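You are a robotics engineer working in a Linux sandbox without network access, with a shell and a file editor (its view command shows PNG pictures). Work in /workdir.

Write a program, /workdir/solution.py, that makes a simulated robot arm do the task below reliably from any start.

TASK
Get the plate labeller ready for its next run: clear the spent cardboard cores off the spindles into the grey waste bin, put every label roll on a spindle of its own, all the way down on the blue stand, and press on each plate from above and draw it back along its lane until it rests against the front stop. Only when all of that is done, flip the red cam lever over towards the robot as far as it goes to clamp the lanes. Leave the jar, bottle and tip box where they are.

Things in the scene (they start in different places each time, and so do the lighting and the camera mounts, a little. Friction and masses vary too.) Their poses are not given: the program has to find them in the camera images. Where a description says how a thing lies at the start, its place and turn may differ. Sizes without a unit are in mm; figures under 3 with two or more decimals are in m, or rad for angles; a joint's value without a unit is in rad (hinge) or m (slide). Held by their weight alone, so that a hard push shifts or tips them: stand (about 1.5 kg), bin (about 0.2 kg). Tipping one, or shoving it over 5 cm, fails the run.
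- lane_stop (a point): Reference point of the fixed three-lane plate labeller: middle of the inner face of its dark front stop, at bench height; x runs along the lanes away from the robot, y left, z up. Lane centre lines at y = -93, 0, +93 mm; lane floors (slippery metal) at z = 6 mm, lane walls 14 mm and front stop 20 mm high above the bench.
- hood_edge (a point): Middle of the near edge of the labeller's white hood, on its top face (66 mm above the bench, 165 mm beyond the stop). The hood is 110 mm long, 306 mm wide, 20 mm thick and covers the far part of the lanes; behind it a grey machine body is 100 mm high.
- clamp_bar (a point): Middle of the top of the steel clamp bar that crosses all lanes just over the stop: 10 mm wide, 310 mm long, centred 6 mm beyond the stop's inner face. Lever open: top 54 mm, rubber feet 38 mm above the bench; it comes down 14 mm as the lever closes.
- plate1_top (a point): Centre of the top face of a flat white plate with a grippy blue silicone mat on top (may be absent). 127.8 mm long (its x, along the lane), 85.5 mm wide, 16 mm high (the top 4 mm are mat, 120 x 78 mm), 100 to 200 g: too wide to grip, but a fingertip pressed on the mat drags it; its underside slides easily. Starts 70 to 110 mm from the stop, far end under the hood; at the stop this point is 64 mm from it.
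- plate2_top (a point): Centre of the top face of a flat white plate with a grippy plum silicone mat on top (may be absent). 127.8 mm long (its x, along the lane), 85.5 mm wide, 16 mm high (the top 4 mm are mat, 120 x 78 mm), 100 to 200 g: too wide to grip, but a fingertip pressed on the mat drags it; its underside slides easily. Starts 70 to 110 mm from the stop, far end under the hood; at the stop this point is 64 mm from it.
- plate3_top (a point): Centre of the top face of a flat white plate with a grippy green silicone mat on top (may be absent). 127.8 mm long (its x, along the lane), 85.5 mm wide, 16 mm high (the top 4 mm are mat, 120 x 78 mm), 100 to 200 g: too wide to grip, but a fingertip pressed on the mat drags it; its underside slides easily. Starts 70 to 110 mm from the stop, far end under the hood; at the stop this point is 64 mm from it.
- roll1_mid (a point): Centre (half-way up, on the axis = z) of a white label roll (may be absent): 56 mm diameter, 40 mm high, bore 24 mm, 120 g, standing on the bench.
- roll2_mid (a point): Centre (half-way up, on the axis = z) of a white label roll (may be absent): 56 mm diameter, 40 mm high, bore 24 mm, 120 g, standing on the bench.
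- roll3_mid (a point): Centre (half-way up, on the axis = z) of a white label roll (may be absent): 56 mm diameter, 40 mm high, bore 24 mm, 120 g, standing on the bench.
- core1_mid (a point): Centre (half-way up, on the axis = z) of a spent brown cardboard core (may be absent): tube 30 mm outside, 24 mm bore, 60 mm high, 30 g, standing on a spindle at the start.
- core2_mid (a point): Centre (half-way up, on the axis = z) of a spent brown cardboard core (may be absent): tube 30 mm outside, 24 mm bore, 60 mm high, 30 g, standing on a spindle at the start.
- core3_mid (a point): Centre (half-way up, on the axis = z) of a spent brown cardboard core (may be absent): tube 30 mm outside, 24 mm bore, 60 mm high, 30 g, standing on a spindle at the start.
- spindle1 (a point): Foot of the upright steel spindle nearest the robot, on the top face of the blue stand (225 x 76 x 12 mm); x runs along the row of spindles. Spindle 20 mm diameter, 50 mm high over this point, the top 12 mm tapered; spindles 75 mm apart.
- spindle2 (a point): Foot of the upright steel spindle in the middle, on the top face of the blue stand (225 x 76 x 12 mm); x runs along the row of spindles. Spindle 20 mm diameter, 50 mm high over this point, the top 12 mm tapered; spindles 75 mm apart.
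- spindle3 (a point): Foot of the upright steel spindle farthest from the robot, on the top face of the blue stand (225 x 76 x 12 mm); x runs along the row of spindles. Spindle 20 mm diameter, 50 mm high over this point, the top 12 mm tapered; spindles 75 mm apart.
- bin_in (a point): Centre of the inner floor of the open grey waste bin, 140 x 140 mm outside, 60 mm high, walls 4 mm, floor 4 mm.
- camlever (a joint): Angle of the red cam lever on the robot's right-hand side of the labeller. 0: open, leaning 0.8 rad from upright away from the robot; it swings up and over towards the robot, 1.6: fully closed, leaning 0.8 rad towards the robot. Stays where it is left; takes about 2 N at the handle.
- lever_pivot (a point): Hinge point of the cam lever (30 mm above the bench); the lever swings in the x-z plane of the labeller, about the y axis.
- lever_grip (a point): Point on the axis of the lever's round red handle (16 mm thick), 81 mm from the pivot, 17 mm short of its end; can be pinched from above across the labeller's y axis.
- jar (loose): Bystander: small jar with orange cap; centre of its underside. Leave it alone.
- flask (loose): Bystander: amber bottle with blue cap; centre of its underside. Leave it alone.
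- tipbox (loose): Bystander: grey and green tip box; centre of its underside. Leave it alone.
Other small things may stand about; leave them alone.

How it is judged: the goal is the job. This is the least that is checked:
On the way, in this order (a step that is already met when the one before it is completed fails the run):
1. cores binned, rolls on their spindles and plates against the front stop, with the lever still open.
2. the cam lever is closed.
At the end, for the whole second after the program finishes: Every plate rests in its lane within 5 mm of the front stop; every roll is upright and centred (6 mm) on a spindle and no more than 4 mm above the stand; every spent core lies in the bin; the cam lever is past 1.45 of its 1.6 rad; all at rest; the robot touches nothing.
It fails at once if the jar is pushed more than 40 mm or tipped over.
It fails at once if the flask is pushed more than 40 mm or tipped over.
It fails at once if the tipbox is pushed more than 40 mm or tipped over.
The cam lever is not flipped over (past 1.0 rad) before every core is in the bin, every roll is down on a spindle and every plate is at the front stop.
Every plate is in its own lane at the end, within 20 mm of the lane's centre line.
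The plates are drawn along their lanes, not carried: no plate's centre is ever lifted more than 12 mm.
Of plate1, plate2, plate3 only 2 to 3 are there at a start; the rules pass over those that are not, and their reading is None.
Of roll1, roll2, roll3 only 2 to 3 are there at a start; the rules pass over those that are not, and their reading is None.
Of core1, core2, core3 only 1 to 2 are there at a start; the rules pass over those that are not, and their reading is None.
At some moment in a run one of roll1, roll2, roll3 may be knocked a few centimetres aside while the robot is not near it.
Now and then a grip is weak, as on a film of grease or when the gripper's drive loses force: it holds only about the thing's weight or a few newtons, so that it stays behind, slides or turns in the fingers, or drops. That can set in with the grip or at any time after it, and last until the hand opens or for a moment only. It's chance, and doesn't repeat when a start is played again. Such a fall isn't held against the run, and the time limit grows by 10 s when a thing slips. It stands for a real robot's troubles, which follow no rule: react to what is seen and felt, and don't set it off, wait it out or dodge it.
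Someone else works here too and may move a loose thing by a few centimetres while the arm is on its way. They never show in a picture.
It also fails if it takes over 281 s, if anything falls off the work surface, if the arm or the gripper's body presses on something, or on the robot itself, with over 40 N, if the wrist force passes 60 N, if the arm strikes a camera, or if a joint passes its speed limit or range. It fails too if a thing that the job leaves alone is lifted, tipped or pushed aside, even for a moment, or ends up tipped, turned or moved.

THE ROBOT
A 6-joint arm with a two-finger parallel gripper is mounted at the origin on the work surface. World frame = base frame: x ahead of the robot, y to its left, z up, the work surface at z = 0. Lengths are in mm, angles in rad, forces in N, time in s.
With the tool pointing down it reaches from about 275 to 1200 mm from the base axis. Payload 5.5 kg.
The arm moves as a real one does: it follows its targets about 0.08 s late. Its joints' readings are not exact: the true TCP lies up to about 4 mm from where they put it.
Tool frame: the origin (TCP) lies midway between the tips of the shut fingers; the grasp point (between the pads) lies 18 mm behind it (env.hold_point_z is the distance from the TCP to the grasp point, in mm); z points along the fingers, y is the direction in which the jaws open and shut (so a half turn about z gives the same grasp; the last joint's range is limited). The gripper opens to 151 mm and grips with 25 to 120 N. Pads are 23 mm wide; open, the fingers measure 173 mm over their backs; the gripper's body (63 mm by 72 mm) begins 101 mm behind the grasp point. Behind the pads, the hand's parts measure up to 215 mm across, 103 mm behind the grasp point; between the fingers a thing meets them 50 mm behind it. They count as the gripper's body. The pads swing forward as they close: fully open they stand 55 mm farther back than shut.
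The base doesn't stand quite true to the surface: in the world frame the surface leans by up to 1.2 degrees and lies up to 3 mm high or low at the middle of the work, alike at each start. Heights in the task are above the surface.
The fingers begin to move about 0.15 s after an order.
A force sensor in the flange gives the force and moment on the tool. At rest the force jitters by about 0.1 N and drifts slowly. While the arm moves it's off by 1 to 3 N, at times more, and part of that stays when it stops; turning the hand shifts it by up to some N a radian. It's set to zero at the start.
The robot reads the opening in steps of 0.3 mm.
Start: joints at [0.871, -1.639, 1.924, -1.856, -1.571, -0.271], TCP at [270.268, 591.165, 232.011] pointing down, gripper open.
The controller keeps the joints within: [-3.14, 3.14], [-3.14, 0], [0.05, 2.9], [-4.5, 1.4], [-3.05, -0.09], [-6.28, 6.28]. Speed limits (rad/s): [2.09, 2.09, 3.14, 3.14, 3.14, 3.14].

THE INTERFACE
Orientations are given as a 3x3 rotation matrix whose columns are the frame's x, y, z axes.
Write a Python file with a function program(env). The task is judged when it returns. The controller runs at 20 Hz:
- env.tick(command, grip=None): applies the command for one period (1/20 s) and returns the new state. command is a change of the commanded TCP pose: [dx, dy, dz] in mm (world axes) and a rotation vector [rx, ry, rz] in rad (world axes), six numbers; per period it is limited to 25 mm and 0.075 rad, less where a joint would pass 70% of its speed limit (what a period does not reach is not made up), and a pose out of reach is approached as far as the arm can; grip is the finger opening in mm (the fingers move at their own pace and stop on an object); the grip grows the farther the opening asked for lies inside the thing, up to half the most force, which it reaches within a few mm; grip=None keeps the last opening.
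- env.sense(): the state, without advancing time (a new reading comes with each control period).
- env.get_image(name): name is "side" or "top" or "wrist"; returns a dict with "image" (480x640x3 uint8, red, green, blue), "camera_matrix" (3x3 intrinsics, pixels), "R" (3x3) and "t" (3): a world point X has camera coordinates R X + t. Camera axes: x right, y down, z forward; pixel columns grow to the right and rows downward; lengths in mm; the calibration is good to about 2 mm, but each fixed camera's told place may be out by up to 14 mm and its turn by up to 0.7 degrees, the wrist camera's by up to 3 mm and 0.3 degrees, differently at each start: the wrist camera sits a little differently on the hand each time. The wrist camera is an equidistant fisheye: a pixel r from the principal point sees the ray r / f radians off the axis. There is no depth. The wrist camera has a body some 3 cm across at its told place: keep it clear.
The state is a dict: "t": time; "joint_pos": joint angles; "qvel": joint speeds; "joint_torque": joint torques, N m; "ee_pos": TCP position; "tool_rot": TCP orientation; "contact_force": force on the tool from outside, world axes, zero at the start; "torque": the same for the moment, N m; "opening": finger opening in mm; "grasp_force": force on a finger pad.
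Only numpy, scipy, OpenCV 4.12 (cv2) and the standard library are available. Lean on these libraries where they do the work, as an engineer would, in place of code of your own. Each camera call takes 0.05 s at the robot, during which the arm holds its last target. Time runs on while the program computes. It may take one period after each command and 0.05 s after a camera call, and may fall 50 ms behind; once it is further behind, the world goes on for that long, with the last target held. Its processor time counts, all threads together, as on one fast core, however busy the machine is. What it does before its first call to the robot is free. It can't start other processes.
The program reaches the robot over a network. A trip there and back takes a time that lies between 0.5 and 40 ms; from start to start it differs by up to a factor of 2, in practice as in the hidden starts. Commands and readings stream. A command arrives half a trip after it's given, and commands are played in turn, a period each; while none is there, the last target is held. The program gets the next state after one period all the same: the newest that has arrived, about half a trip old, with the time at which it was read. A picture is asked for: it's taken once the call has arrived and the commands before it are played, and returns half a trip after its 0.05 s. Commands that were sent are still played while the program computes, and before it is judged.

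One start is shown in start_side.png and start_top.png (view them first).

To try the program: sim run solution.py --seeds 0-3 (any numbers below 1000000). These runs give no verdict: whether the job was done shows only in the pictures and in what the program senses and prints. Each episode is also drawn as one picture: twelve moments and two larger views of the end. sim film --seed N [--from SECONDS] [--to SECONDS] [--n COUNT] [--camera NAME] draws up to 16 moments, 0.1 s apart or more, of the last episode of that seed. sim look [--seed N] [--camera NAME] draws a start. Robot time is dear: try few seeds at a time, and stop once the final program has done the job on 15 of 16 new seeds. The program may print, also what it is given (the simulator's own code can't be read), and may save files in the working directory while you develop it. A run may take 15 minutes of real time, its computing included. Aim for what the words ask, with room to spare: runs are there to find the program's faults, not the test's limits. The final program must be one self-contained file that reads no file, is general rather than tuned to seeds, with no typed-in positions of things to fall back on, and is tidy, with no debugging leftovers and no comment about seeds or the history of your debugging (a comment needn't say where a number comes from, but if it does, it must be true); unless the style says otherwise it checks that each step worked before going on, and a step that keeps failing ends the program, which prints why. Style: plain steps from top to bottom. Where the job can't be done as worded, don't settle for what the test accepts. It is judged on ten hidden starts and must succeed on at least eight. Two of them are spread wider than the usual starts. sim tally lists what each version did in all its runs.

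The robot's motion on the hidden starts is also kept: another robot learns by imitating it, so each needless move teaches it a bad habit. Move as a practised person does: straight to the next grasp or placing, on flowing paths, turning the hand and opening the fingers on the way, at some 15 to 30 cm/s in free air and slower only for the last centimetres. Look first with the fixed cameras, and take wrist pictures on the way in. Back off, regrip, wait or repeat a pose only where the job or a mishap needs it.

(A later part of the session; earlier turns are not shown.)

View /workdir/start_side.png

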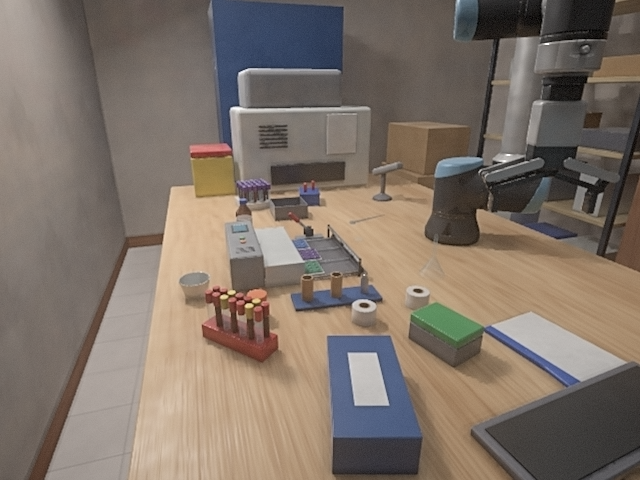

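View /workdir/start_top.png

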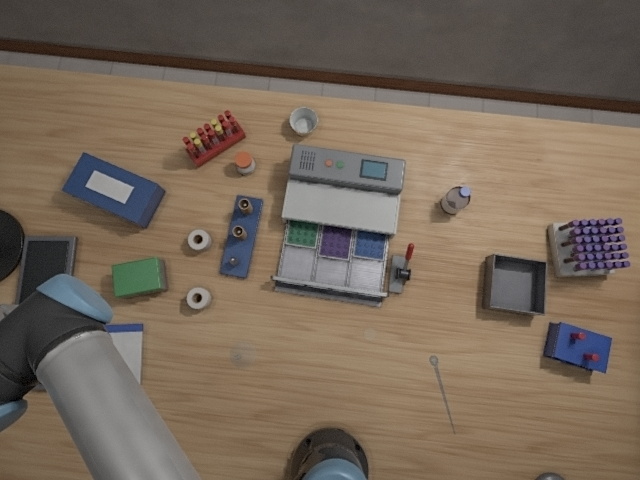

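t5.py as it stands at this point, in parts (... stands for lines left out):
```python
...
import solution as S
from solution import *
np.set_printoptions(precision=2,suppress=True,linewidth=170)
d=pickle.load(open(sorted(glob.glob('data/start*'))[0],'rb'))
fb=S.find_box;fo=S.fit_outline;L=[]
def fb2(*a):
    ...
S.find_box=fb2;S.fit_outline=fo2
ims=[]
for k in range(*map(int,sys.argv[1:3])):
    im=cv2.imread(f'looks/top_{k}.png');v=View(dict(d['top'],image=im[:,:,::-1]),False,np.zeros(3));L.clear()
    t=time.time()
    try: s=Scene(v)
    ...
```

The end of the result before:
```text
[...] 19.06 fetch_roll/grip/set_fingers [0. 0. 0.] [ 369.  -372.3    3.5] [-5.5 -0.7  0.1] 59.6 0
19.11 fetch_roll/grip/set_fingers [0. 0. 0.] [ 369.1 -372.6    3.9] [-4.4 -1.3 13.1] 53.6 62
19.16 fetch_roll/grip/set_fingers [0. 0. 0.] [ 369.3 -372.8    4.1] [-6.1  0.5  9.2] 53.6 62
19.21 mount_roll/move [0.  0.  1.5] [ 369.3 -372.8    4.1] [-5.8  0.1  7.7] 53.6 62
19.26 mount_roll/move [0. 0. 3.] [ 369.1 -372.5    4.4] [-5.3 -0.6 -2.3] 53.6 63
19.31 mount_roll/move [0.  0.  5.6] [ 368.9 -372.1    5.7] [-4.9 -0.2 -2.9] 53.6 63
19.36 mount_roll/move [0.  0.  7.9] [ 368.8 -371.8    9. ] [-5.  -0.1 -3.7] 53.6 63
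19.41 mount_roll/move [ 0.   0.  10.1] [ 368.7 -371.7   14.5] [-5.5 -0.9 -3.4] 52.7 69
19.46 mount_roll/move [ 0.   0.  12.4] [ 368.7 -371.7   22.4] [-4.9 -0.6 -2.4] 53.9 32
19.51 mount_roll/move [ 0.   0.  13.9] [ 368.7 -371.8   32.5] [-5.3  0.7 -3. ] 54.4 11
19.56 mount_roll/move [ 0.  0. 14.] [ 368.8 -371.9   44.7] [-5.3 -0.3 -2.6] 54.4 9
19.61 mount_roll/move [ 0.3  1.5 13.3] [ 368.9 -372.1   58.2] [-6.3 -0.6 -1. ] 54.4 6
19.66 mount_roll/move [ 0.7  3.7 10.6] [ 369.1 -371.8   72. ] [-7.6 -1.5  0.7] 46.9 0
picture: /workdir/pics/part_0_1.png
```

View /workdir/pics/part_0_1.png

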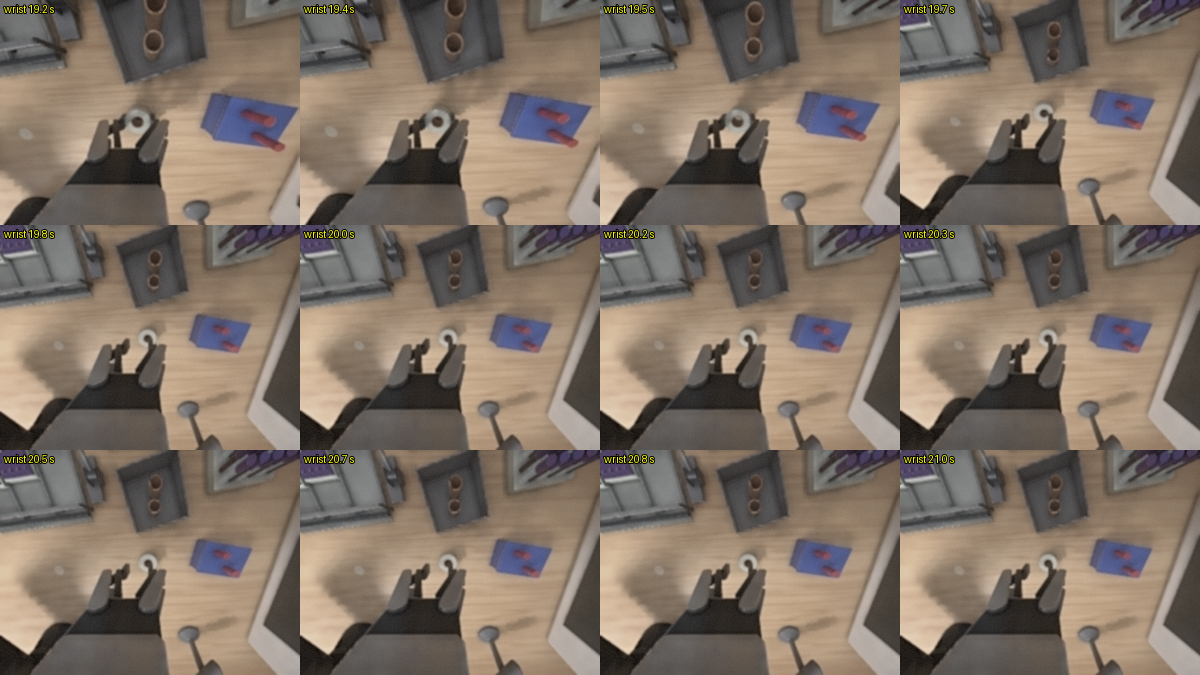

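```bash
cd /workdir; python3 - <<'E'
from ed import Ed
with Ed() as rep:
    rep('''abs(self.state["opening"] - width) < 5''','''-8 < self.state["opening"] - width < 4''')
    rep('robot.set_fingers(width - 12)','robot.set_fingers(width - 14)')
E
./dev.sh 1
```

```text
seed 1: ran (5.43 s, 0.35 s of it while the program computed)
  peaks (forces smoothed over 0.04 s; joint_speed as a share of its limit): {'wrist_N': 8.7, 'joint_speed': 0.25}
  printed:
    Stopped: core
    /workdir/data/run_1799220812440734149.pkl
seed 1 drawn, picture: /workdir/pics/film_6_1.png
1 run
```

```bash
cd /workdir; python3 show.py -1 3.4 100 1; sim film --seed 1 --from 3.8 --to 5.4 --n 8 --camera side
```

```text
3.41 fetch_core/grip/set_fingers [0. 0. 0.] [471.6 212.5  47.4] [-5.7  0.   0.3] 53.9 0
3.46 fetch_core/grip/set_fingers [0. 0. 0.] [471.7 212.5  47.3] [-5.9  0.   0.5] 51.3 0
3.51 fetch_core/grip/set_fingers [0. 0. 0.] [471.8 212.5  47.4] [-6.   0.5  0.1] 43.8 0
3.56 fetch_core/grip/set_fingers [0. 0. 0.] [471.8 212.5  47.4] [-5.6  0.3  0.1] 35.7 0
3.61 fetch_core/grip/set_fingers [0. 0. 0.] [471.9 212.5  47.4] [-7.6 -0.9 12. ] 28.2 35
3.66 fetch_core/grip/set_fingers [0. 0. 0.] [472.3 212.6  47.9] [-8.  -0.4  8. ] 26.5 60
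3.71 fetch_core/grip/set_fingers [0. 0. 0.] [472.3 212.6  47.9] [-7.8 -0.2  8. ] 26.5 60
3.76 bin_core/travel/move [0.  0.  1.5] [472.3 212.6  47.9] [-5.   0.6  2.9] 25.9 60
3.81 bin_core/travel/move [0.  0.  3.1] [472.  212.6  48.2] [-6.   0.3 -1.7] 25.9 57
3.86 bin_core/travel/move [0.  0.  5.6] [471.6 212.5  49.6] [-5.9  0.2 -1.9] 28.2 14
3.91 bin_core/travel/move [0.  0.  7.9] [471.4 212.5  52.9] [-6.5  0.1 -2.1] 28.8 3
3.96 bin_core/travel/move [ 0.   0.  10.2] [471.3 212.5  58.5] [-6.5  0.1 -3.4] 28.8 2
4.01 bin_core/travel/move [ 0.   0.  12.4] [471.3 212.5  66.4] [-6.2  0.7 -3. ] 28.8 1
4.06 bin_core/travel/move [ 0.  0. 14.] [471.4 212.5  76.6] [-4.9  0.6 -1.8] 27.4 0
4.11 bin_core/travel/move [ 0.  0. 14.] [471.5 212.5  88.8] [-4.8  0.3 -1.5] 17.3 0
picture: /workdir/pics/part_1_1.png
```

```bash
cd /workdir; cp solution.py v0.py; python3 - <<'E'
s=open('solution.py').read()
head=s[:s.index('# ---------------------------------------------------------------- the robot')]
def rep(a,b):
    global head
    assert head.count(a)==1,a
    head=head.replace(a,b)
rep('import least_squares','import least_squares, linear_sum_assignment')
rep('TRIES = 4\n','MISHAPS = 6    # how many failed tries a step may take\n')
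rep('''OVER_LOW, OVER_TALL = 90.0, 155.0    # heights that clear the job's things, and the bottle or lever
''','''BYSTANDER_TOP = 145.0    # taken for anything that is not part of the job
''')
rep('''def rounded(corners''','''def block(pose, x, y, half_x, half_y, top, rounding=0.0):
    """An upright box about (x, y) in the frame of a pose; one that is all rounding is a cylinder."""
    return [*at(pose, [x, y, 0])[:2], pose[3], half_x, half_y, rounding, top]


def beyond_blocks(points, blocks):
    """How far each point lies outside each block, seen from above."""
    x, y, yaw, half_x, half_y, rounding, _ = np.transpose(blocks)
    dx, dy = points[..., :1] - x, points[..., 1:2] - y
    along = abs(dx * np.cos(yaw) + dy * np.sin(yaw)) - half_x
    across = abs(dy * np.cos(yaw) - dx * np.sin(yaw)) - half_y
    return np.hypot(along.clip(0), across.clip(0)) + np.maximum(along, across).clip(None, 0) - rounding


def hand_points(opening):
    """Outermost points of the pads, knuckles, body and camera, in the tool frame."""
    setback = 80 - np.sqrt(80 ** 2 - (opening / 2) ** 2)    # the fingers swing back on 80 mm links
    parts = [(12, opening / 2 + 1, setback), (12, opening / 2 + 11, setback), (29, opening / 2 + 8, setback + 52),
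             (29, opening / 2 + 32, setback + 54), (32, 36, 119), (40, 45, 200)]
    return np.array([[i * x, j * y, -z] for x, y, z in parts for i in (-1, 0, 1) for j in (-1, 1)] + [[100, 25, -210]])


def rounded(corners''')
rep('''def mat_colour(rgb):''','''def brown(rgb):
    """Cardboard: a little redder than the wood that fills most of any picture."""
    redness = ratio(rgb, 0, 1)
    wood = np.median(np.r_[redness[unlike_wood(rgb) < 0.1], 0.16])
    return ramp(redness - min(wood, 0.2), 0.04, 0.09) * ramp(redness, 0.5, 0.42) * (1 - unlike_wood(rgb))


def mat_colour(rgb):''')
rep('''    def colours(self, points):''','''    def shows(self, points):
        """Whether points are in the picture and not behind the hand."""
        column, row = np.moveaxis(self.project(points), -1, 0)
        return self.covers(points) & ~(self.fisheye & (row > 243) & (abs(column - 265) < 190))

    def at_height(self, point, z):
        """The point at height z that is seen in the same direction."""
        return self.eye + (point - self.eye) * (z - self.eye[2]) / (point[2] - self.eye[2])

    def colours(self, points):''')
rep('''def find_rings(view, points):
    """Centres of the white rings, the size of a roll's face, on a level grid of points."""''','''def find_rings(view, points, apart_from_white):
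    """Centres of the white rings, the size of a roll's face, on a level grid of points."""''')
rep('0.6 * mean_under(seen, around))','0.6 * apart_from_white * mean_under(seen, around))')
rep('''# An outline is''','''def find_blobs(mask, points):
    """Middle, length, width and yaw of each patch of a mask over a level grid of points."""
    mask = cv2.morphologyEx(mask.astype(np.uint8), cv2.MORPH_CLOSE, np.ones((3, 3)))
    mask = cv2.morphologyEx(mask, cv2.MORPH_OPEN, np.ones((5, 5)))
    blobs = []
    for contour in cv2.findContours(mask, cv2.RETR_EXTERNAL, cv2.CHAIN_APPROX_SIMPLE)[0]:
        corners = cv2.boxPoints(cv2.minAreaRect(points[contour[:, 0, 1], contour[:, 0, 0], :2].astype(np.float32)))
        short, long = sorted(np.diff(corners[:3], axis=0), key=norm)
        blobs.append((level(corners.mean(axis=0), points[0, 0, 2]), norm(long), norm(short), np.arctan2(long[1], long[0])))
    return blobs


# An outline is''')
body='''# ---------------------------------------------------------------- the robot

class Robot:
    """Smooth moves, guarded moves, the gripper and the cameras."""

    def __init__(self, env):
        self.env = env
        self.state = env.sense()
        self.pos = np.array(self.state["ee_pos"], float)
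        self.rot = Rotation.from_matrix(self.state["tool_rot"])
        self.home = self.pos.copy()
        self.velocity = np.zeros(3)
        self.forces = [self.state["contact_force"]]
        self.ordered = self.state["opening"]
        self.top_shift, self.wrist_shift = np.zeros(3), np.zeros(3)
        self.camera_rot, self.camera_pos = Rotation.identity(), np.zeros(3)

    def calibrate_wrist_camera(self):
        """Find where the camera really sits on the hand from its view of the wide open pads."""
        shot = self.env.get_image("wrist")
        told = View(shot, True, np.zeros(3))
        seen, share = fit_outline(told, OPEN_PADS_OUTLINE, np.r_[self.pos, self.yaw()], (3, 3, 3, 1e-4), 5)
        if share > 0.5:
            self.wrist_shift = self.rot.inv().apply(self.pos - seen[:3])
        self.camera_rot = Rotation.from_matrix(shot["R"]) * self.rot
        self.camera_pos = self.rot.inv().apply(told.eye - self.pos) + self.wrist_shift

    def look(self):
        """Take a wrist picture; the view also tells where the TCP was at that moment."""
        shot = self.env.get_image("wrist")
        rot = Rotation.from_matrix(shot["R"]).inv() * self.camera_rot
        view = View(shot, True, rot.apply(self.wrist_shift))
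        view.tcp = view.eye - rot.apply(self.camera_pos)
        return view

    def look_from_top(self):
        return View(self.env.get_image("top"), False, self.top_shift)

    def yaw(self):
        x, y, _ = self.rot.apply([1, 0, 0])
        return np.arctan2(y, x)

    def force(self, periods=1):
        return np.mean(self.forces[-periods:], axis=0)

    def step(self, pos, rot=None, opening=None):
        rot = self.rot if rot is None else rot
        self.ordered = self.ordered if opening is None else opening
        self.state = self.env.tick(np.r_[pos - self.pos, (rot * self.rot.inv()).as_rotvec()], opening)
        self.forces.append(self.state["contact_force"])
        self.velocity = (pos - self.pos) / PERIOD
        self.pos, self.rot = np.array(pos, float), rot

    def brake(self):
        while (speed := norm(self.velocity)) > 0:
            self.step(self.pos + self.velocity * max(1 - 2 * ACCELERATION * PERIOD / speed, 0) * PERIOD)

    def move(self, *points, rot=None, opening=None, speed=FAST, ease=(), arrive=0.0, short=0.0, radius=45.0, until=None):
        """Flow through the points. Returns False if until() cut the move off.

        Ease holds pairs of a distance from the end and the speed kept to from there on. The move ends at
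        speed arrive, and short of the last point by short, so that the next one can carry on from it.
        """
        start_speed = norm(self.velocity)
        corners = [self.pos]
        if start_speed > 30:
            corners.append(self.pos + self.velocity * min(0.1, norm(points[0] - self.pos) / 3 / start_speed))
        corners += [point for point in points[:-1] if norm(point - self.pos) > 1] + [points[-1]]
        run, path = rounded(corners, radius)
        bend = norm(np.gradient(np.gradient(path, run, axis=0), run, axis=0))
        end = max(np.searchsorted(run, run[-1] - short, "right"), 4)
        run, path, bend = run[:end], path[:end], bend[:end]

        first = self.rot
        turn = np.zeros(3) if rot is None else (rot * first.inv()).as_rotvec()
        speed = min(speed, TURN_RATE * run[-1] / max(norm(turn), 1e-6))
        limits = np.sqrt(1.3 * ACCELERATION / (bend + 1e-9)).clip(50).clip(None, speed)
        for distance, slow in ease:
            limits = np.where(run > run[-1] - distance, np.minimum(limits, slow), limits)
        limits[0], limits[-1] = min(start_speed, speed), min(arrive, speed)
        gain = 2 * ACCELERATION * run
        squared = np.minimum.accumulate(limits ** 2 - gain) + gain
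        squared = np.minimum.accumulate((squared + gain)[::-1])[::-1] - gain
        speeds = np.sqrt(squared.clip(0))
        times = np.r_[0, np.cumsum(2 * np.diff(run) / (speeds[1:] + speeds[:-1] + 1e-9))]

        count = max(round(times[-1] / PERIOD), 1)
        for u in np.linspace(0, 1, count + 1)[1:]:
            pos = np.array([np.interp(u * times[-1], times, axis) for axis in path.T])
            self.step(pos, Rotation.from_rotvec(turn * u * u * (3 - 2 * u)) * first, opening)
            if until and until():
                return False
        if not arrive:
            self.velocity = np.zeros(3)
        return True

    def travel(self, goal, height, **how):
        """Rise to a height, cross over and come down on the goal."""
        height = max(height, goal[2])
        rise = [level(self.pos, height)] if self.pos[2] < height - 10 else []
        return self.move(*rise, level(goal, height), goal, **how)

    def lower(self, goal, straight, touch=12.0, until=None, **how):
        """Come down on the goal, straight down for the last part. Returns whether something was touched.

        The force reading drifts, so a touch is a push beyond what was felt a moment before.
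        """
        def touched():
            limit = touch if norm(self.velocity) < 50 else 12.0
            return self.forces[-1][2] - np.median([force[2] for force in self.forces[-8:-1]]) > limit

        entry = goal + min(straight + 12, self.pos[2] - goal[2]) * UP
        done = self.move(entry, goal, radius=12, until=lambda: touched() or bool(until and until()), **how)
        felt = not done and touched()
        if felt:
            self.step(np.array(self.state["ee_pos"]))
            self.velocity = np.zeros(3)
        self.brake()
        return felt

    def set_fingers(self, opening):
        """Order an opening and wait until the fingers have got there or stopped on something."""
        closing = opening < self.state["opening"]
        for _ in range(25):
            self.step(self.pos, opening=opening)
            if abs(self.state["opening"] - opening) < 4 or closing and self.state["grasp_force"] > 20:
                return

    def grip(self, width):
        """Close firmly on a thing of a known width; returns whether it is there."""
        self.set_fingers(width - 16)
        self.step(self.pos)
        return not self.lost() and self.state["opening"] < width + 6

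    def release(self):
        self.set_fingers(self.state["opening"] + 16)

    def lost(self):
        return self.state["opening"] < self.ordered + 5

    def weak(self):
        return self.lost() or self.state["grasp_force"] < 25


# ---------------------------------------------------------------- the scene

class Scene:
    """What is known of the bench: found in the top picture, then kept up to date from the wrist."""

    def __init__(self, view):
        self.heights = {}
        self.area = grid(400, 680, 4.0) + [580, 0, 0]
        coarse = self.area[::2, ::2]
        rgb = view.colours(coarse + 40 * UP)

        score, middle, yaw = find_box(unlike_wood(rgb), coarse, 200, 150, np.arange(-0.6, 0.61, 0.1))
        guess = np.r_[at(np.r_[middle, yaw], [-176, 0, 0]), yaw]
        self.labeller, share = fit_outline(view, silhouette(HOOD_OUTLINE, view, guess, 20), guess, (20, 20, 1, 0.2), 24)
        self.handle = self.see_handle(view, [90, -195])
        if score < 0.45 or share < 0.35 or self.handle is None:
            raise Failed("the labeller and its lever are not in the top picture")
        self.gaps = {lane: gap for lane in LANES if (gap := self.plate_gap(view, lane)) is not None}

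        score, middle, yaw = find_box(blue(rgb), coarse, 112, 38, np.arange(-1.5, 1.6, 0.1))
        self.stand, share = fit_outline(view, STAND_OUTLINE, np.r_[middle, yaw], (20, 20, 1, 0.2), 18)
        if score < 0.35 or share < 0.45:
            raise Failed("the stand is not in the top picture")
        self.cores = [index for index in range(len(SPINDLES)) if self.has_core(view, index)]
        self.binned = 0

        elsewhere = beyond_box(within(self.labeller, coarse) - [170, 0, 0], 215, 165) > 0
        score, middle, yaw = find_box(grey(rgb) * elsewhere, coarse, 74, 74, np.arange(-0.75, 0.8, 0.15))
        self.bin = np.r_[middle, yaw]
        if score < 0.5 or not self.see_bin(view):
            raise Failed("the bin is not in the top picture")

        self.rolls, self.loaded = [], []
        self.see_rolls(view, self.area)
        self.map_bystanders(view)

    def map_bystanders(self, view):
        """Map the distance to whatever is neither bare bench nor part of the job."""
        rgb = view.colours(self.area + 25 * UP)
        mask = (unlike_wood(rgb) > 0.9) | (red(rgb) > 0.4)
        mask[mask] = beyond_blocks(self.area[mask], self.blocks()).min(axis=1) > 17
        mask = cv2.morphologyEx(mask.astype(np.uint8), cv2.MORPH_OPEN, np.ones((3, 3)))
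        self.bystanders = 4 * cv2.distanceTransform(1 - mask, cv2.DIST_L2, 5)

    def shift(self, by):
        """Move everything placed by the top camera, once its error is known."""
        self.area = self.area + by
        for place in (self.labeller, self.bin, *self.rolls):
            place[:3] += by

    # ---- where things are

    def bench(self, place):
        """The point on the bench under a place, on a plane through the heights measured so far."""
        if not self.heights:
            return level(place, 0.0)
        known = np.array(list(self.heights.values()))
        middle = known.mean(axis=0)
        xy, z = (known - middle)[:, :2], (known - middle)[:, 2]
        slope = np.linalg.solve(xy.T @ xy + 100 ** 2 * np.eye(2), xy.T @ z)
        return level(place, middle[2] + slope @ (place[:2] - middle[:2]))

    def spindle(self, index):
        return at(self.stand, [SPINDLES[index], 0, STAND_TOP])

    def floors(self):
        """The level tops that a dropped thing can come to rest on."""
        return [block(self.labeller, 70, 0, 95, 144, 6), block(self.labeller, 220, 0, 55, 153, HOOD_TOP),
                block(self.labeller, 320, 0, 45, 153, 100), block(self.stand, 0, 0, 112, 38, STAND_TOP),
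                block(self.bin, 0, 0, 70, 70, BIN_FLOOR),
                *(block(self.labeller, gap + 64, lane, 64, 43, MAT_TOP) for lane, gap in self.gaps.items())]

    def blocks(self, without=None):
        """The shapes of everything that belongs to the job, but for one roll."""
        x, y, _ = self.handle
        return [*self.floors(),
                block(self.labeller, -6, 0, 6, 144, 20), block(self.labeller, 6, 0, 5, 157, 54),
                *(block(self.labeller, 82, wall, 82, 2, 14) for wall in (-139.5, -46.5, 46.5, 139.5)),
                block(self.labeller, x - 55, y + 15, 45, 18, 12), block(self.labeller, x - 45, y, 25, 18, 60),
                block(self.labeller, x - 2, y, 10, 0, 106, 9),
                *(block(self.bin, 68 * i, 68 * j, 70 - 68 * abs(i), 70 - 68 * abs(j), BIN_RIM)
                  for i, j in ((1, 0), (-1, 0), (0, 1), (0, -1))),
                *(block(self.stand, along, 0, 0, 0, SPINDLE_TOP, 10) for along in SPINDLES),
                *(block(self.stand, SPINDLES[i], 0, 0, 0, STAND_TOP + CORE_HEIGHT, 15) for i in self.cores),
                *(block(self.stand, SPINDLES[i], 0, 0, 0, STAND_TOP + ROLL_HEIGHT, 28) for i in self.loaded),
                *(block(np.r_[roll, 0], 0, 0, 0, 0, ROLL_HEIGHT, 28) for roll in self.rolls if roll is not without)]

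    def ground(self, place):
        """The point under a place on the bench, or on what stands on the bench there."""
        floors = np.array(self.floors())
        return self.bench(place) + floors[beyond_blocks(place, floors) < 0, -1].max(initial=0) * UP

    def foot(self, view, point, height):
        """Where a thing rests that is seen at a point, height above its foot."""
        foot = self.bench(point)
        for _ in range(3):
            foot = self.ground(view.at_height(point, foot[2] + height))
        return foot

    def distances(self, points, without=None):
        """How far each point is from each thing, seen from above, and how high those things are."""
        blocks = np.array(self.blocks(without))
        cells = np.rint((points - self.area[0, 0])[..., :2] / 4).astype(int).clip(0, np.array(self.bystanders.shape) - 1)
        others = self.bystanders[cells[..., :1], cells[..., 1:]] - 4
        return np.concatenate([beyond_blocks(points, blocks), others], axis=-1), np.r_[blocks[:, -1], BYSTANDER_TOP]

    def safe_height(self, start, goal):
        """Height that clears whatever stands along a straight way."""
        distances, tops = self.distances(np.linspace(start, goal, 60))
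        return tops[distances.min(axis=0) < 45].max(initial=BIN_RIM) + 25

    def best_pose(self, choices, without=None, enough=10.0):
        """The first choice of (TCP, rotation, opening) that leaves the hand enough room, or else the roomiest."""
        hands = np.array([tcp + rot.apply(hand_points(opening)) for tcp, rot, opening in choices])
        distances, tops = self.distances(hands, without)
        low = hands[..., 2:] - self.bench(choices[0][0])[2] < tops + 2
        room = np.where(low, distances, enough).min(axis=(1, 2)).clip(None, enough)
        if room.max() < -4:
            raise Failed(f"there is no room for the hand at {choices[0][0].round()}")
        return choices[room.argmax()]

    # ---- what the pictures show

    def see_stand(self, view):
        points = grid(180, 120, 4.0, STAND_TOP) + self.stand[:3]
        _, middle, yaw = find_box(blue(view.colours(points)), points, 112, 38, self.stand[3] + np.array([-0.2, 0, 0.2]))
        stayed, moved = (fit_outline(view, silhouette(STAND_OUTLINE, view, guess, 5), guess, (5, 5, 1, 0.1), reach)
                         for guess, reach in ((self.stand, 5), (np.r_[level(middle, self.stand[2]), yaw], 14)))
        pose, share = moved if moved[1] > stayed[1] + 0.05 else stayed
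        if share < 0.25:
            raise Failed("the stand is not where it was seen")
        self.stand, self.heights["stand"] = pose, pose[:3]

    def see_bin(self, view):
        points = grid(170, 170, 5.0, 40) + self.bin[:3]
        _, middle, yaw = find_box(grey(view.colours(points)), points, 72, 72, self.bin[3] + np.array([-0.2, 0, 0.2]))
        fits = [fit_outline(view, silhouette(BIN_OUTLINE, view, guess, BIN_RIM), guess, (9, 9, 2, 0.1), 14)
                for guess in (self.bin, np.r_[level(middle, self.bin[2]), yaw])]
        pose, share = max(fits, key=lambda fit: fit[1])
        if share > 0.3:
            self.bin = pose
            if view.fisheye:
                self.heights["bin"] = pose[:3]
        return share > 0.3

    def see_labeller(self, view):
        guess = np.r_[self.bench(self.labeller), self.labeller[3]]
        pose, share = fit_outline(view, HOOD_OUTLINE, guess, (15, 15, 3, 0.05), 18)
        if share < 0.4:
            raise Failed("the labeller is not where it was seen")
        self.labeller, self.heights["labeller"] = pose, at(pose, [200, 0, 0])

    def has_core(self, view, index):
        """Whether something brown and wider than the spindle hides the blue stand around its foot."""
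        sleeve = np.array([circle(13, z, 1, DARK)[:, :3] for z in (4, 12, 20, 28)])
        around = ratio(view.colours(self.spindle(index) + sleeve), 2, 0).mean()
        stand = np.percentile(ratio(view.colours(at(self.stand, grid(105, 30, 5.0, STAND_TOP))), 2, 0), 60)
        return around + 0.4 < 0.6 * (stand + 0.4)

    def has_roll(self, view, index):
        """Whether a roll's face shows around a spindle, at the height of one that is all the way down."""
        face = self.spindle(index) + ROLL_HEIGHT * UP
        return any(apart(ring, face) < 7 for ring in find_rings(view, grid(50, 50, 2.0) + face, False))

    def cores_in_bin(self, view):
        points = at(self.bin, grid(60, 60, 2.0, 30))
        blobs = find_blobs((unlike_wood(view.colours(points)) < 0.2) & view.shows(points), points)
        return sum(1 + (length * width > 3200) for _, length, width, _ in blobs if width > 16)

    def see_rolls(self, view, points):
        """Update the rolls that stand upright within a grid of points. Returns those seen."""
        feet = []
        on_labeller = beyond_box(within(self.labeller, points) - [130, 0, 0], 160, 160) < 0
        for ring in find_rings(view, points + ROLL_HEIGHT * UP, ~on_labeller):
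            guess = np.r_[self.foot(view, ring, ROLL_HEIGHT), 0]
            pose, share = fit_outline(view, ROLL_OUTLINE, guess, (5, 5, 0.2, 1e-4), 5)
            if share > 0.55 and min(apart(pose, self.spindle(index)) for index in range(len(SPINDLES))) > 20:
                feet.append(pose[:3])
        seen = []
        moves = np.array([[min(apart(roll, foot), 90) for roll in self.rolls] for foot in feet]).reshape(len(feet), len(self.rolls))
        matches = {i: j for i, j in zip(*linear_sum_assignment(moves)) if moves[i, j] < 90}
        for i, foot in enumerate(feet):
            if i not in matches:
                self.rolls.append(foot)
            seen.append(self.rolls[matches.get(i, -1)])
            seen[-1][:] = foot
        return seen

    def see_fallen(self, view, points, colour, width):
        """Foot, length and yaw of the unexplained patches of a colour, the size of a fallen core or roll."""
        points = points + 0.7 * width * UP
        fallen = []
        for middle, length, across, yaw in find_blobs((colour(view.colours(points)) > 0.5) & view.shows(points), points):
            known = [roll + 30 * UP for roll in self.rolls] + [self.spindle(i) + 40 * UP for i in self.cores + self.loaded]
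            foot = self.foot(view, middle, 0.7 * width)
            if (0.55 * width < across < 1.5 * width and length < 90
                    and all(apart(view.at_height(middle, point[2]), point) > 28 for point in known)
                    and beyond_box(within(self.bin, foot), 66, 66) > 0 and self.distances(foot)[0][-1] > 8):
                fallen.append((foot, length, yaw))
        return fallen

    def plate_gap(self, view, lane):
        """Distance of a lane's plate from the front stop, or None if the lane is empty."""
        points = grid(64, 30, 1.0, MAT_TOP) + [84, lane, 0]
        strength = np.percentile(mat_colour(view.colours(at(self.labeller, points))), 70, axis=1)
        mat = np.percentile(strength, 85)
        if mat < 0.12:
            return None
        xs = points[strength > (mat + 0.04) / 2, 0, 0]
        return xs[0] - 4.4 if xs[-1] > 146 else xs[-1] - 123.4

    def see_handle(self, view, near):
        """Middle of the lever's red handle in the labeller's frame, taken to be at its height at rest."""
        points = grid(110, 45, 1.5) + level(near, PIVOT_HEIGHT + HANDLE_RADIUS * np.cos(LEVER_LEAN))
        mask = (red(view.colours(at(self.labeller, points))) > 0.7).astype(np.uint8)
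        count, labels, stats, _ = cv2.connectedComponentsWithStats(mask)
        if count < 2 or stats[1:, cv2.CC_STAT_AREA].max() < 80:
            return None
        return points[labels == 1 + stats[1:, cv2.CC_STAT_AREA].argmax()].mean(axis=0)


# ---------------------------------------------------------------- moves that the steps share

def go_above(robot, scene, hover, **how):
    """Cross over to a point above a thing, clear of all on the way, and arrive still moving."""
    height = max(scene.safe_height(robot.pos, hover), hover[2] + 30)
    robot.travel(hover, height, arrive=100, **how)


def carry(robot, goal, height, **how):
    """Lift the gripped thing and carry it to the goal. Returns False if it was lost or had to be put back."""
    origin = robot.pos

    def at_origin():
        return apart(robot.state["ee_pos"], origin) < 3

    if robot.travel(goal, height, until=lambda: robot.weak() if at_origin() else robot.lost(), **how):
        return True
    put_back = at_origin()
    robot.brake()
    if put_back and not robot.lost():
        robot.lower(origin, 40, 4, until=robot.lost, speed=120, ease=[(26, 28)])
    return False


def search(robot, scene, opening):
    """After a mishap: let go and look around, from ever farther off. Yields views with the area to search."""
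    print(f"Mishap at {robot.state['t']:.1f} s: looking for the thing")
    robot.set_fingers(opening)
    ground = scene.ground(robot.pos)
    robot.move(level(robot.pos, max(robot.pos[2], ground[2] + 95)), rot=down(robot.yaw()))
    yield robot.look(), grid(200, 250, 2.5) + scene.bench(robot.pos)
    back = level(ground, 230) - turned(robot.yaw()) @ [100, 0, 0]
    robot.travel(back if norm(back[:2]) > 330 else level(ground, 230), 200)
    yield robot.look(), grid(250, 330, 2.5) + scene.bench(ground)
    robot.move(robot.home)
    yield robot.look_from_top(), scene.area


def pick_fallen(robot, scene, place, colour, width, length):
    """Look straight down on a fallen core or roll, a tube of this width and length, and grip it.

    Returns whether it is held, and whether by its ends.
    """
    rot = down(np.arctan2(place[1], place[0]))
    robot.travel(place - level(rot.apply(robot.camera_pos), -120), scene.safe_height(robot.pos, place) + 20, rot=rot)
    fallen = scene.see_fallen(robot.look(), grid(130, 130, 1.5) + place, colour, width)
    if not fallen:
        return False, False
    foot, seen_length, yaw = min(fallen, key=lambda thing: apart(thing[0], place))
    axis = yaw if length > width else yaw + np.pi / 2
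    turns = [(0, width), (np.pi / 2, length)]
    depth = width / 2 - 9
    if seen_length < 0.75 * max(length, width):    # it stands on its end
        turns, depth = [(turn, width) for turn in np.arange(0, np.pi, np.pi / 6)], length - 24
    choices = []
    for turn, span in turns:
        grasp = down(robot.yaw() + (axis + turn - robot.yaw() + np.pi / 2) % np.pi - np.pi / 2)
        choices += [(foot + depth * UP + grasp.apply([slide, 0, 0]), grasp, span + 18) for slide in (0, -7, 7, -14, 14)]
    tcp, grasp, opening = scene.best_pose(choices, enough=4)
    robot.move(level(tcp, robot.pos[2]), tcp + 70 * UP, rot=grasp, opening=opening, arrive=60)
    touched = robot.lower(tcp, 60, speed=60, ease=[(40, 30)])
    return not touched and robot.grip(opening - 18), opening - 18 != width


# ---------------------------------------------------------------- step 1: the cores

def fetch_core(robot, scene):
    """Come down round the next core on its spindle and grip it."""
    index = scene.cores[0]
    opening = CORE_WIDTH + 24

    def hover():
        return scene.spindle(index) + (CORE_HEIGHT + 42) * UP

    if not scene.heights:    # the first close look at the stand shows how far the top camera is out
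        robot.move(hover() + 45 * UP, rot=down(scene.stand[3]), opening=opening, short=100, arrive=150)
        told = scene.stand
        scene.see_stand(robot.look())
        robot.top_shift = scene.stand[:3] - told[:3]
        scene.shift(robot.top_shift)
    for _ in range(3):
        if apart(robot.pos, hover()) > 8:
            go_above(robot, scene, hover(), rot=down(scene.stand[3]), opening=opening)
        scene.see_stand(robot.look())
        if apart(robot.pos, hover()) <= 8:
            break
    scene.cores.remove(index)
    touched = robot.lower(scene.spindle(index) + CORE_HANG * UP, 30, rot=down(scene.stand[3]), speed=150, ease=[(30, 100)])
    return not touched and robot.grip(CORE_WIDTH)


def bin_core(robot, scene):
    """Carry the gripped core over and let it go inside the bin, beside any that is there already."""
    def place():
        return scene.bin[:3] + turned(robot.yaw()) @ [24 * (-1) ** scene.binned, 0, BIN_RIM + 10]

    height = max(scene.safe_height(robot.pos, scene.bin[:3]), STAND_TOP + 105) + CORE_HANG
    if not carry(robot, place() + 60 * UP, height, arrive=100):
        return False
    if not scene.see_bin(robot.look()):
        raise Failed("the bin is not where it was seen")
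    robot.lower(place(), 30, until=robot.lost, speed=180)
    if robot.lost():
        return False
    robot.release()
    return True


def find_core(robot, scene):
    """Where a lost core lies, or None if it turns out to be on a spindle or in the bin."""
    for view, points in search(robot, scene, CORE_WIDTH + 24):
        for index in set(range(len(SPINDLES))) - set(scene.cores):
            close = not view.fisheye or apart(view.tcp, scene.spindle(index)) < 40
            if close and view.shows(scene.spindle(index)) and scene.has_core(view, index):
                scene.cores.insert(0, index)
                return None
        if fallen := scene.see_fallen(view, points, brown, CORE_WIDTH):
            return min((foot for foot, _, _ in fallen), key=lambda foot: apart(foot, robot.pos))
        if (not view.fisheye or apart(view.tcp, scene.bin) < 130) and scene.cores_in_bin(view) > scene.binned:
            scene.binned += 1
            return None
    raise Failed("a core was dropped and is nowhere to be seen")


def clear_cores(robot, scene):
    fallen = None
    for _ in range(len(scene.cores) + MISHAPS):
        if fallen is None and not scene.cores:
            return
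        held = fetch_core(robot, scene) if fallen is None else pick_fallen(robot, scene, fallen, brown, CORE_WIDTH, CORE_HEIGHT)[0]
        if held and bin_core(robot, scene):
            scene.binned, fallen = scene.binned + 1, None
        else:
            fallen = find_core(robot, scene)
    raise Failed("the cores keep slipping away")


# ---------------------------------------------------------------- step 2: the rolls

def fetch_roll(robot, scene, roll):
    """Come down round a roll, wherever it now stands, and grip it."""
    def grasp():
        yaws = scene.stand[3] + np.radians(sorted(range(-90, 91, 15), key=abs))
        return scene.best_pose([(scene.ground(roll) + (ROLL_HANG + higher) * UP, down(yaw), ROLL_WIDTH + spare)
                                for higher, spare in ((0, 22), (0, 12), (8, 12)) for yaw in yaws], roll, 8)

    def lined_up():
        return apart(robot.pos, tcp) < 12 and (rot * robot.rot.inv()).magnitude() < 0.3

    tcp, rot, opening = grasp()
    for _ in range(3):
        if not lined_up():
            go_above(robot, scene, tcp + 75 * UP, rot=rot, opening=opening)
        seen = any(other is roll for other in scene.see_rolls(robot.look(), grid(130, 130, 2.5) + scene.bench(roll)))
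        if not seen:
            break
        tcp, rot, opening = grasp()
        if lined_up():
            break
    scene.rolls = [other for other in scene.rolls if other is not roll]
    if not (seen and lined_up()):
        robot.brake()
        return False
    touched = robot.lower(tcp, 30, rot=rot, opening=opening, speed=150, ease=[(30, 100)])
    return not touched and robot.grip(ROLL_WIDTH)


def set_roll_down(robot, scene, lean):
    """Put a badly held roll on the free bench before the labeller; leaning the hand stands a lying one up."""
    places = sorted((at(scene.labeller, [x, y, 0]) for x in (-105, -130) for y in range(-180, 121, 60)),
                    key=lambda place: apart(place, robot.pos))
    yaws = sorted(scene.labeller[3] + np.array([-np.pi / 2, np.pi / 2]), key=lambda yaw: abs(yaw - robot.yaw()))
    tcp, rot, _ = scene.best_pose([(scene.bench(place) + 10 * UP, down(yaw) * Rotation.from_rotvec([0, lean, 0]), 80)
                                   for place in places for yaw in yaws], enough=20)
    if carry(robot, tcp + 50 * UP, scene.safe_height(robot.pos, tcp) + 30, rot=rot, arrive=30):
        robot.lower(tcp, 40, 3, until=robot.lost, speed=28)


def mount_roll(robot, scene):
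    """Carry the gripped roll to the nearest free spindle, lower it to the stand and let go."""
    index = min(set(range(len(SPINDLES))) - set(scene.loaded), key=lambda i: apart(scene.spindle(i), robot.pos))
    above = scene.spindle(index) + 104 * UP
    height = max(scene.safe_height(robot.pos, above) + ROLL_HANG, above[2])
    if not carry(robot, above, height, rot=down(scene.stand[3]), short=60 + height - above[2], arrive=130):
        return False

    view = robot.look()
    scene.see_stand(view)
    for slid in (0, 10, 20):
        guess = np.r_[view.tcp - (ROLL_HANG + slid) * UP, robot.yaw()]
        held, share = fit_outline(view, HELD_ROLL_OUTLINE, guess, (3, 3, 3, 1e-4), 6)
        print("held", held[:3] - guess[:3], share)
        if share > 0.7:
            break
    else:
        robot.brake()
        set_roll_down(robot, scene, 0)
        return False

    seat = scene.spindle(index) + view.tcp - held[:3]
    tip = SPINDLE_TOP - STAND_TOP
    if not robot.move(level(seat, robot.pos[2]), seat + (tip + 15) * UP, rot=down(scene.stand[3]), radius=30,
                      arrive=100, until=robot.lost):
        robot.brake()
        return False
    touched = robot.lower(seat - 6 * UP, tip + 10, 3, until=robot.lost, speed=100, ease=[(tip + 6, 70), (26, 40), (12, 25)])
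    left = robot.pos[2] - seat[2]
    print("seat", touched, left)
    if touched and left > tip - 15:    # caught on the spindle's tip
        set_roll_down(robot, scene, 0)
    if robot.lost() or not touched or left > 5:
        return False
    robot.release()
    scene.loaded.append(index)
    return True


def find_roll(robot, scene):
    """Find a lost roll on a spindle or upright somewhere else; one that lies on its side is stood up first."""
    count = len(scene.rolls)
    for view, points in search(robot, scene, ROLL_WIDTH + 22):
        for index in set(range(len(SPINDLES))) - set(scene.loaded):
            if scene.has_roll(view, index):
                scene.loaded.append(index)
                return True
        scene.see_rolls(view, points)
        if len(scene.rolls) > count:
            return True
        if fallen := scene.see_fallen(view, points, white, ROLL_WIDTH):
            place = min((foot for foot, _, _ in fallen), key=lambda foot: apart(foot, robot.pos))
            held, by_ends = pick_fallen(robot, scene, place, white, ROLL_WIDTH, ROLL_HEIGHT)
            if held:
                set_roll_down(robot, scene, 0 if by_ends else 0.95)
            return False
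    raise Failed("a roll is nowhere to be seen")


def load_rolls(robot, scene):
    found = True
    for _ in range(len(scene.rolls) + MISHAPS):
        if found and not scene.rolls:
            return
        if found:
            roll = min(scene.rolls, key=lambda roll: apart(roll, robot.pos))
            if fetch_roll(robot, scene, roll) and mount_roll(robot, scene):
                continue
        found = find_roll(robot, scene)
    raise Failed("the rolls keep slipping away")


# ---------------------------------------------------------------- step 3: the plates

def press_point(scene, lane):
    """Where to press on a plate so that the fingertip stays clear of the hood and, later, of the clamp bar."""
    gap = scene.gaps[lane]
    return at(scene.labeller, [gap + min((HOOD_EDGE + 8 - gap) / 2, 42), lane, MAT_TOP])


def draw_plate(robot, scene, lane):
    """Press the shut fingers on a plate's mat, draw it to the front stop and lift off."""
    spot = press_point(scene, lane)
    if not robot.lower(spot - 8 * UP, 20, 2, rot=down(scene.labeller[3]), speed=220, ease=[(13, 20)]):
        raise Failed("the fingers found no plate to press on")
    print("touch", robot.pos - spot)
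    rest = np.median(robot.forces[-7:-2], axis=0)
    back = turned(scene.labeller[3]) @ [-1, 0, 0]
    left, speed = scene.gaps[lane] + 3, 0.0
    for _ in range(120):
        push = robot.force() - rest
        speed = min(speed + 25 * (push[2] > 5), 120, 15 + 5 * left)
        robot.step(robot.pos + back * speed * PERIOD + np.clip(0.02 * (push[2] - 9), -0.3, 1) * UP)
        left -= speed * PERIOD
        if left <= 0:
            break
    robot.step(robot.pos)
    robot.move(robot.pos + 22 * UP, arrive=80)


def draw_plates(robot, scene):
    first = next(iter(scene.gaps))
    go_above(robot, scene, press_point(scene, first) + 85 * UP, rot=down(scene.labeller[3]), opening=0)
    view = robot.look()
    scene.see_labeller(view)
    print(scene.gaps, scene.heights)
    for _ in range(len(LANES) + MISHAPS):
        scene.gaps.update({lane: gap for lane in LANES if (gap := scene.plate_gap(view, lane)) is not None})
        print(scene.gaps)
        waiting = [lane for lane, gap in scene.gaps.items() if gap > 2.5]
        if not waiting:
            return
        draw_plate(robot, scene, waiting[0])
        view = robot.look()
    raise Failed("a plate will not come to the front stop")


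# ---------------------------------------------------------------- step 4: the lever

def close_lever(robot, scene):
    def spoke(angle):
        return turned(scene.labeller[3]) @ [np.sin(LEVER_LEAN - angle), 0, np.cos(LEVER_LEAN - angle)]

    hover = at(scene.labeller, scene.handle) + 50 * UP
    robot.travel(hover, hover[2] + 15, opening=38, arrive=60)
    handle = scene.see_handle(robot.look(), scene.handle)
    print("handle", scene.handle, handle)
    view = robot.look_from_top()
    print([scene.has_roll(view, i) for i in range(3)], scene.loaded)
    pivot = at(scene.labeller, handle) - HANDLE_RADIUS * spoke(0)
    centre = pivot - 12 * UP
    robot.lower(centre + GRIP_RADIUS * spoke(0), 35, speed=120)
    rest = robot.force(3)
    robot.set_fingers(12)
    angle, radius = 0, GRIP_RADIUS
    while angle < 1.7:
        angle += min(0.06, 0.01 + 0.3 * angle, max(0.012, 0.2 * (1.58 - angle)))
        push = robot.force() - rest
        radius += 0.02 * push @ spoke(angle)
        if angle > 1.4 and push @ spoke(angle - np.pi / 2) > 15:
            break
        robot.step(centre + radius * spoke(angle))
    print("angle", angle, radius)
    robot.set_fingers(36)
    robot.move(robot.pos + 70 * UP)
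    print(within(scene.labeller, pivot), scene.see_handle(robot.look(), handle - [100, 0, 0]))


def program(env):
    robot = Robot(env)
    try:
        robot.calibrate_wrist_camera()
        scene = Scene(robot.look_from_top())
        clear_cores(robot, scene)
        load_rolls(robot, scene)
        draw_plates(robot, scene)
        close_lever(robot, scene)
    except Failed as why:
        print("Stopped:", why)
'''
rep('HOOD_OUTLINE = ','HELD_ROLL_OUTLINE = ROLL_OUTLINE[(abs(ROLL_OUTLINE[:, 1]) < 17)]    # the fingers hide its sides\nHOOD_OUTLINE = ')
open('solution.py','w').write(head+body)
E
cat > t5.py <<'E'
import pickle,glob,time,sys
from solution import *
np.set_printoptions(precision=0,suppress=True,linewidth=170)
d=pickle.load(open(sorted(glob.glob('data/start*'))[0],'rb'))
for k in range(40):
    im=cv2.imread(f'looks/top_{k}.png');v=View(dict(d['top'],image=im[:,:,::-1]),False,np.zeros(3))
    t=time.time()
    try: s=Scene(v)
    except Failed as e: print(k,e);continue
    t=time.time()-t;o=[]
    for roll in s.rolls:
        yaws = s.stand[3] + np.radians(sorted(range(-90, 91, 15), key=abs))
        tcp,rot,op=s.best_pose([(s.ground(roll) + (ROLL_HANG + h) * UP, down(yaw), ROLL_WIDTH + sp) for h, sp in ((0, 22), (0, 12), (8, 12)) for yaw in yaws], roll, 8)
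        o.append((int(tcp[2]),round(np.degrees(rot.as_euler('xyz')[2]-s.stand[3])),int(op),int(s.safe_height(roll,s.spindle(1)))))
    print(k,f'{t:.2f}',s.cores,len(s.gaps),s.handle,s.safe_height(s.spindle(1),s.bin[:3]),o,len(s.see_fallen(v,s.area,brown,30)),len(s.see_fallen(v,s.area,white,56)),s.cores_in_bin(v))
E
python3 t5.py
```

```text
0 0.42 [1] 2 [ 119. -191.   84.] 97.0 [(8, 0, 78, 97), (8, 0, 78, 97)] 0 1 0
1 0.48 [0, 2] 2 [ 120. -182.   84.] 87.0 [(8, 0, 78, 87), (8, 0, 78, 97), (8, 0, 78, 87)] 0 1 0
2 0.45 [0] 3 [ 109. -188.   84.] 131.0 [(8, 0, 78, 97), (8, 0, 78, 87), (8, 0, 78, 87)] 0 2 0
3 0.43 [0, 1] 3 [ 116. -186.   84.] 131.0 [(8, 0, 78, 97), (8, 30, 78, 97), (8, 0, 78, 97)] 0 0 0
4 0.52 [0, 2] 3 [ 111. -183.   84.] 87.0 [(8, 0, 78, 97), (8, 0, 78, 87)] 0 0 0
5 0.42 [0] 3 [ 108. -192.   84.] 87.0 [(8, 0, 78, 87), (8, 0, 78, 87), (8, 0, 78, 87)] 0 0 0
6 0.41 [0, 1] 2 [ 118. -189.   84.] 131.0 [(8, 0, 78, 97), (8, 0, 78, 97)] 0 1 0
7 0.45 [1, 2] 3 [ 117. -191.   84.] 97.0 [(8, 0, 78, 97), (8, 0, 78, 97), (8, 0, 78, 97)] 0 0 0
8 0.41 [0, 2] 3 [ 120. -187.   84.] 87.0 [(8, 0, 78, 87), (8, 0, 78, 97)] 0 0 0
9 0.41 [0, 2] 3 [ 111. -184.   84.] 131.0 [(8, 0, 78, 87), (8, 0, 78, 97)] 0 0 0
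10 0.42 [1, 2] 3 [ 109. -185.   84.] 131.0 [(8, 0, 78, 97), (8, 0, 78, 97), (8, 0, 78, 97)] 0 0 0
11 0.42 [0, 1] 2 [ 115. -191.   84.] 97.0 [(8, 0, 78, 97), (8, 0, 78, 97)] 0 0 0
12 0.42 [0, 2] 3 [ 110. -190.   84.] 131.0 [(8, 0, 78, 87), (8, -30, 78, 87), (8, 0, 78, 97)] 0 2 0
13 0.42 [1] 3 [ 113. -191.   84.] 131.0 [(8, 0, 78, 97), (8, 0, 78, 97), (8, 0, 78, 97)] 0 1 0
14 0.40 [0, 1] 3 [ 118. -189.   84.] 97.0 [(8, 0, 78, 97), (8, 0, 78, 97)] 0 0 0
15 0.41 [0, 1] 3 [ 107. -194.   84.] 97.0 [(8, 0, 78, 97), (8, 0, 78, 97), (8, 0, 78, 97)] 0 0 0
16 0.41 [1] 2 [ 113. -193.   84.] 131.0 [(8, 0, 78, 97), (8, 0, 78, 97), (8, 0, 78, 97)] 0 1 0
17 0.41 [2] 3 [ 111. -190.   84.] 131.0 [(8, 0, 78, 87), (8, 0, 78, 87)] 0 2 0
18 0.41 [1] 2 [ 117. -184.   84.] 131.0 [(8, 0, 78, 97), (8, 0, 78, 97)] 0 2 0
19 0.40 [0, 2] 2 [ 114. -185.   84.] 87.0 [(8, 0, 78, 87), (8, 0, 78, 131)] 0 1 0
20 0.40 [1] 2 [ 117. -185.   84.] 97.0 [(8, 0, 78, 97), (8, 0, 78, 97)] 0 1 0
21 0.42 [0, 1] 3 [ 106. -193.   84.] 131.0 [(8, 0, 78, 97), (8, 0, 78, 97), (8, 0, 78, 97)] 1 2 0
22 0.41 [0, 1] 3 [ 109. -194.   84.] 97.0 [(8, 15, 78, 97), (8, 0, 78, 97), (8, 0, 78, 97)] 0 1 0
23 0.41 [0] 3 [ 108. -185.   84.] 87.0 [(8, 0, 78, 97), (8, 0, 78, 131)] 0 0 0
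24 0.40 [1, 2] 2 [ 112. -193.   84.] 97.0 [(8, 0, 78, 97), (8, 0, 78, 97)] 0 0 0
25 0.43 [0, 1] 2 [ 114. -181.   84.] 97.0 [(8, 0, 78, 97), (8, 0, 78, 97), (8, 0, 78, 97)] 0 0 0
26 0.42 [0, 1] 3 [ 112. -183.   84.] 131.0 [(8, 0, 78, 97), (8, 0, 78, 97), (8, 0, 78, 97)] 0 0 0
27 0.41 [0, 2] 2 [ 104. -186.   84.] 87.0 [(8, -30, 78, 87), (8, 0, 78, 131)] 0 2 0
28 0.41 [1, 2] 3 [ 106. -184.   84.] 131.0 [(8, 0, 78, 97), (8, 30, 78, 97)] 1 2 0
29 0.41 [0, 2] 3 [ 105. -193.   84.] 131.0 [(8, -45, 78, 87), (8, 0, 78, 87)] 0 1 0
30 0.42 [2] 3 [ 120. -190.   84.] 87.0 [(8, 0, 78, 87), (8, 0, 78, 87), (8, 0, 78, 87)] 0 2 0
31 0.41 [2] 2 [ 113. -185.   84.] 131.0 [(8, 0, 78, 87), (8, 0, 78, 87)] 0 1 0
32 0.48 [2] 3 [ 113. -191.   84.] 131.0 [(8, 0, 78, 87), (8, 0, 78, 87), (8, 0, 78, 87)] 0 2 0
33 0.41 [0] 3 [ 117. -192.   84.] 131.0 [(8, 0, 78, 97), (8, -45, 78, 87)] 0 1 0
34 0.41 [0] 3 [ 111. -182.   84.] 87.0 [(8, 0, 78, 87), (8, -45, 78, 97)] 0 0 0
35 0.41 [0, 1] 2 [ 119. -191.   84.] 131.0 [(8, 0, 78, 97), (8, 0, 78, 97), (8, 0, 78, 97)] 0 0 0
36 0.41 [1, 2] 3 [ 105. -193.   84.] 131.0 [(8, -60, 78, 97), (8, 0, 78, 97)] 1 0 0
37 0.42 [0] 3 [ 111. -192.   84.] 87.0 [(8, 0, 78, 87), (8, 0, 78, 87)] 0 2 0
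38 0.41 [1, 2] 2 [ 107. -186.   84.] 131.0 [(8, 45, 78, 97), (8, 0, 78, 97)] 0 2 0
39 0.42 [1, 2] 3 [ 113. -182.   84.] 97.0 [(8, 0, 78, 97), (8, 0, 78, 97), (8, 0, 78, 97)] 0 0 0
```

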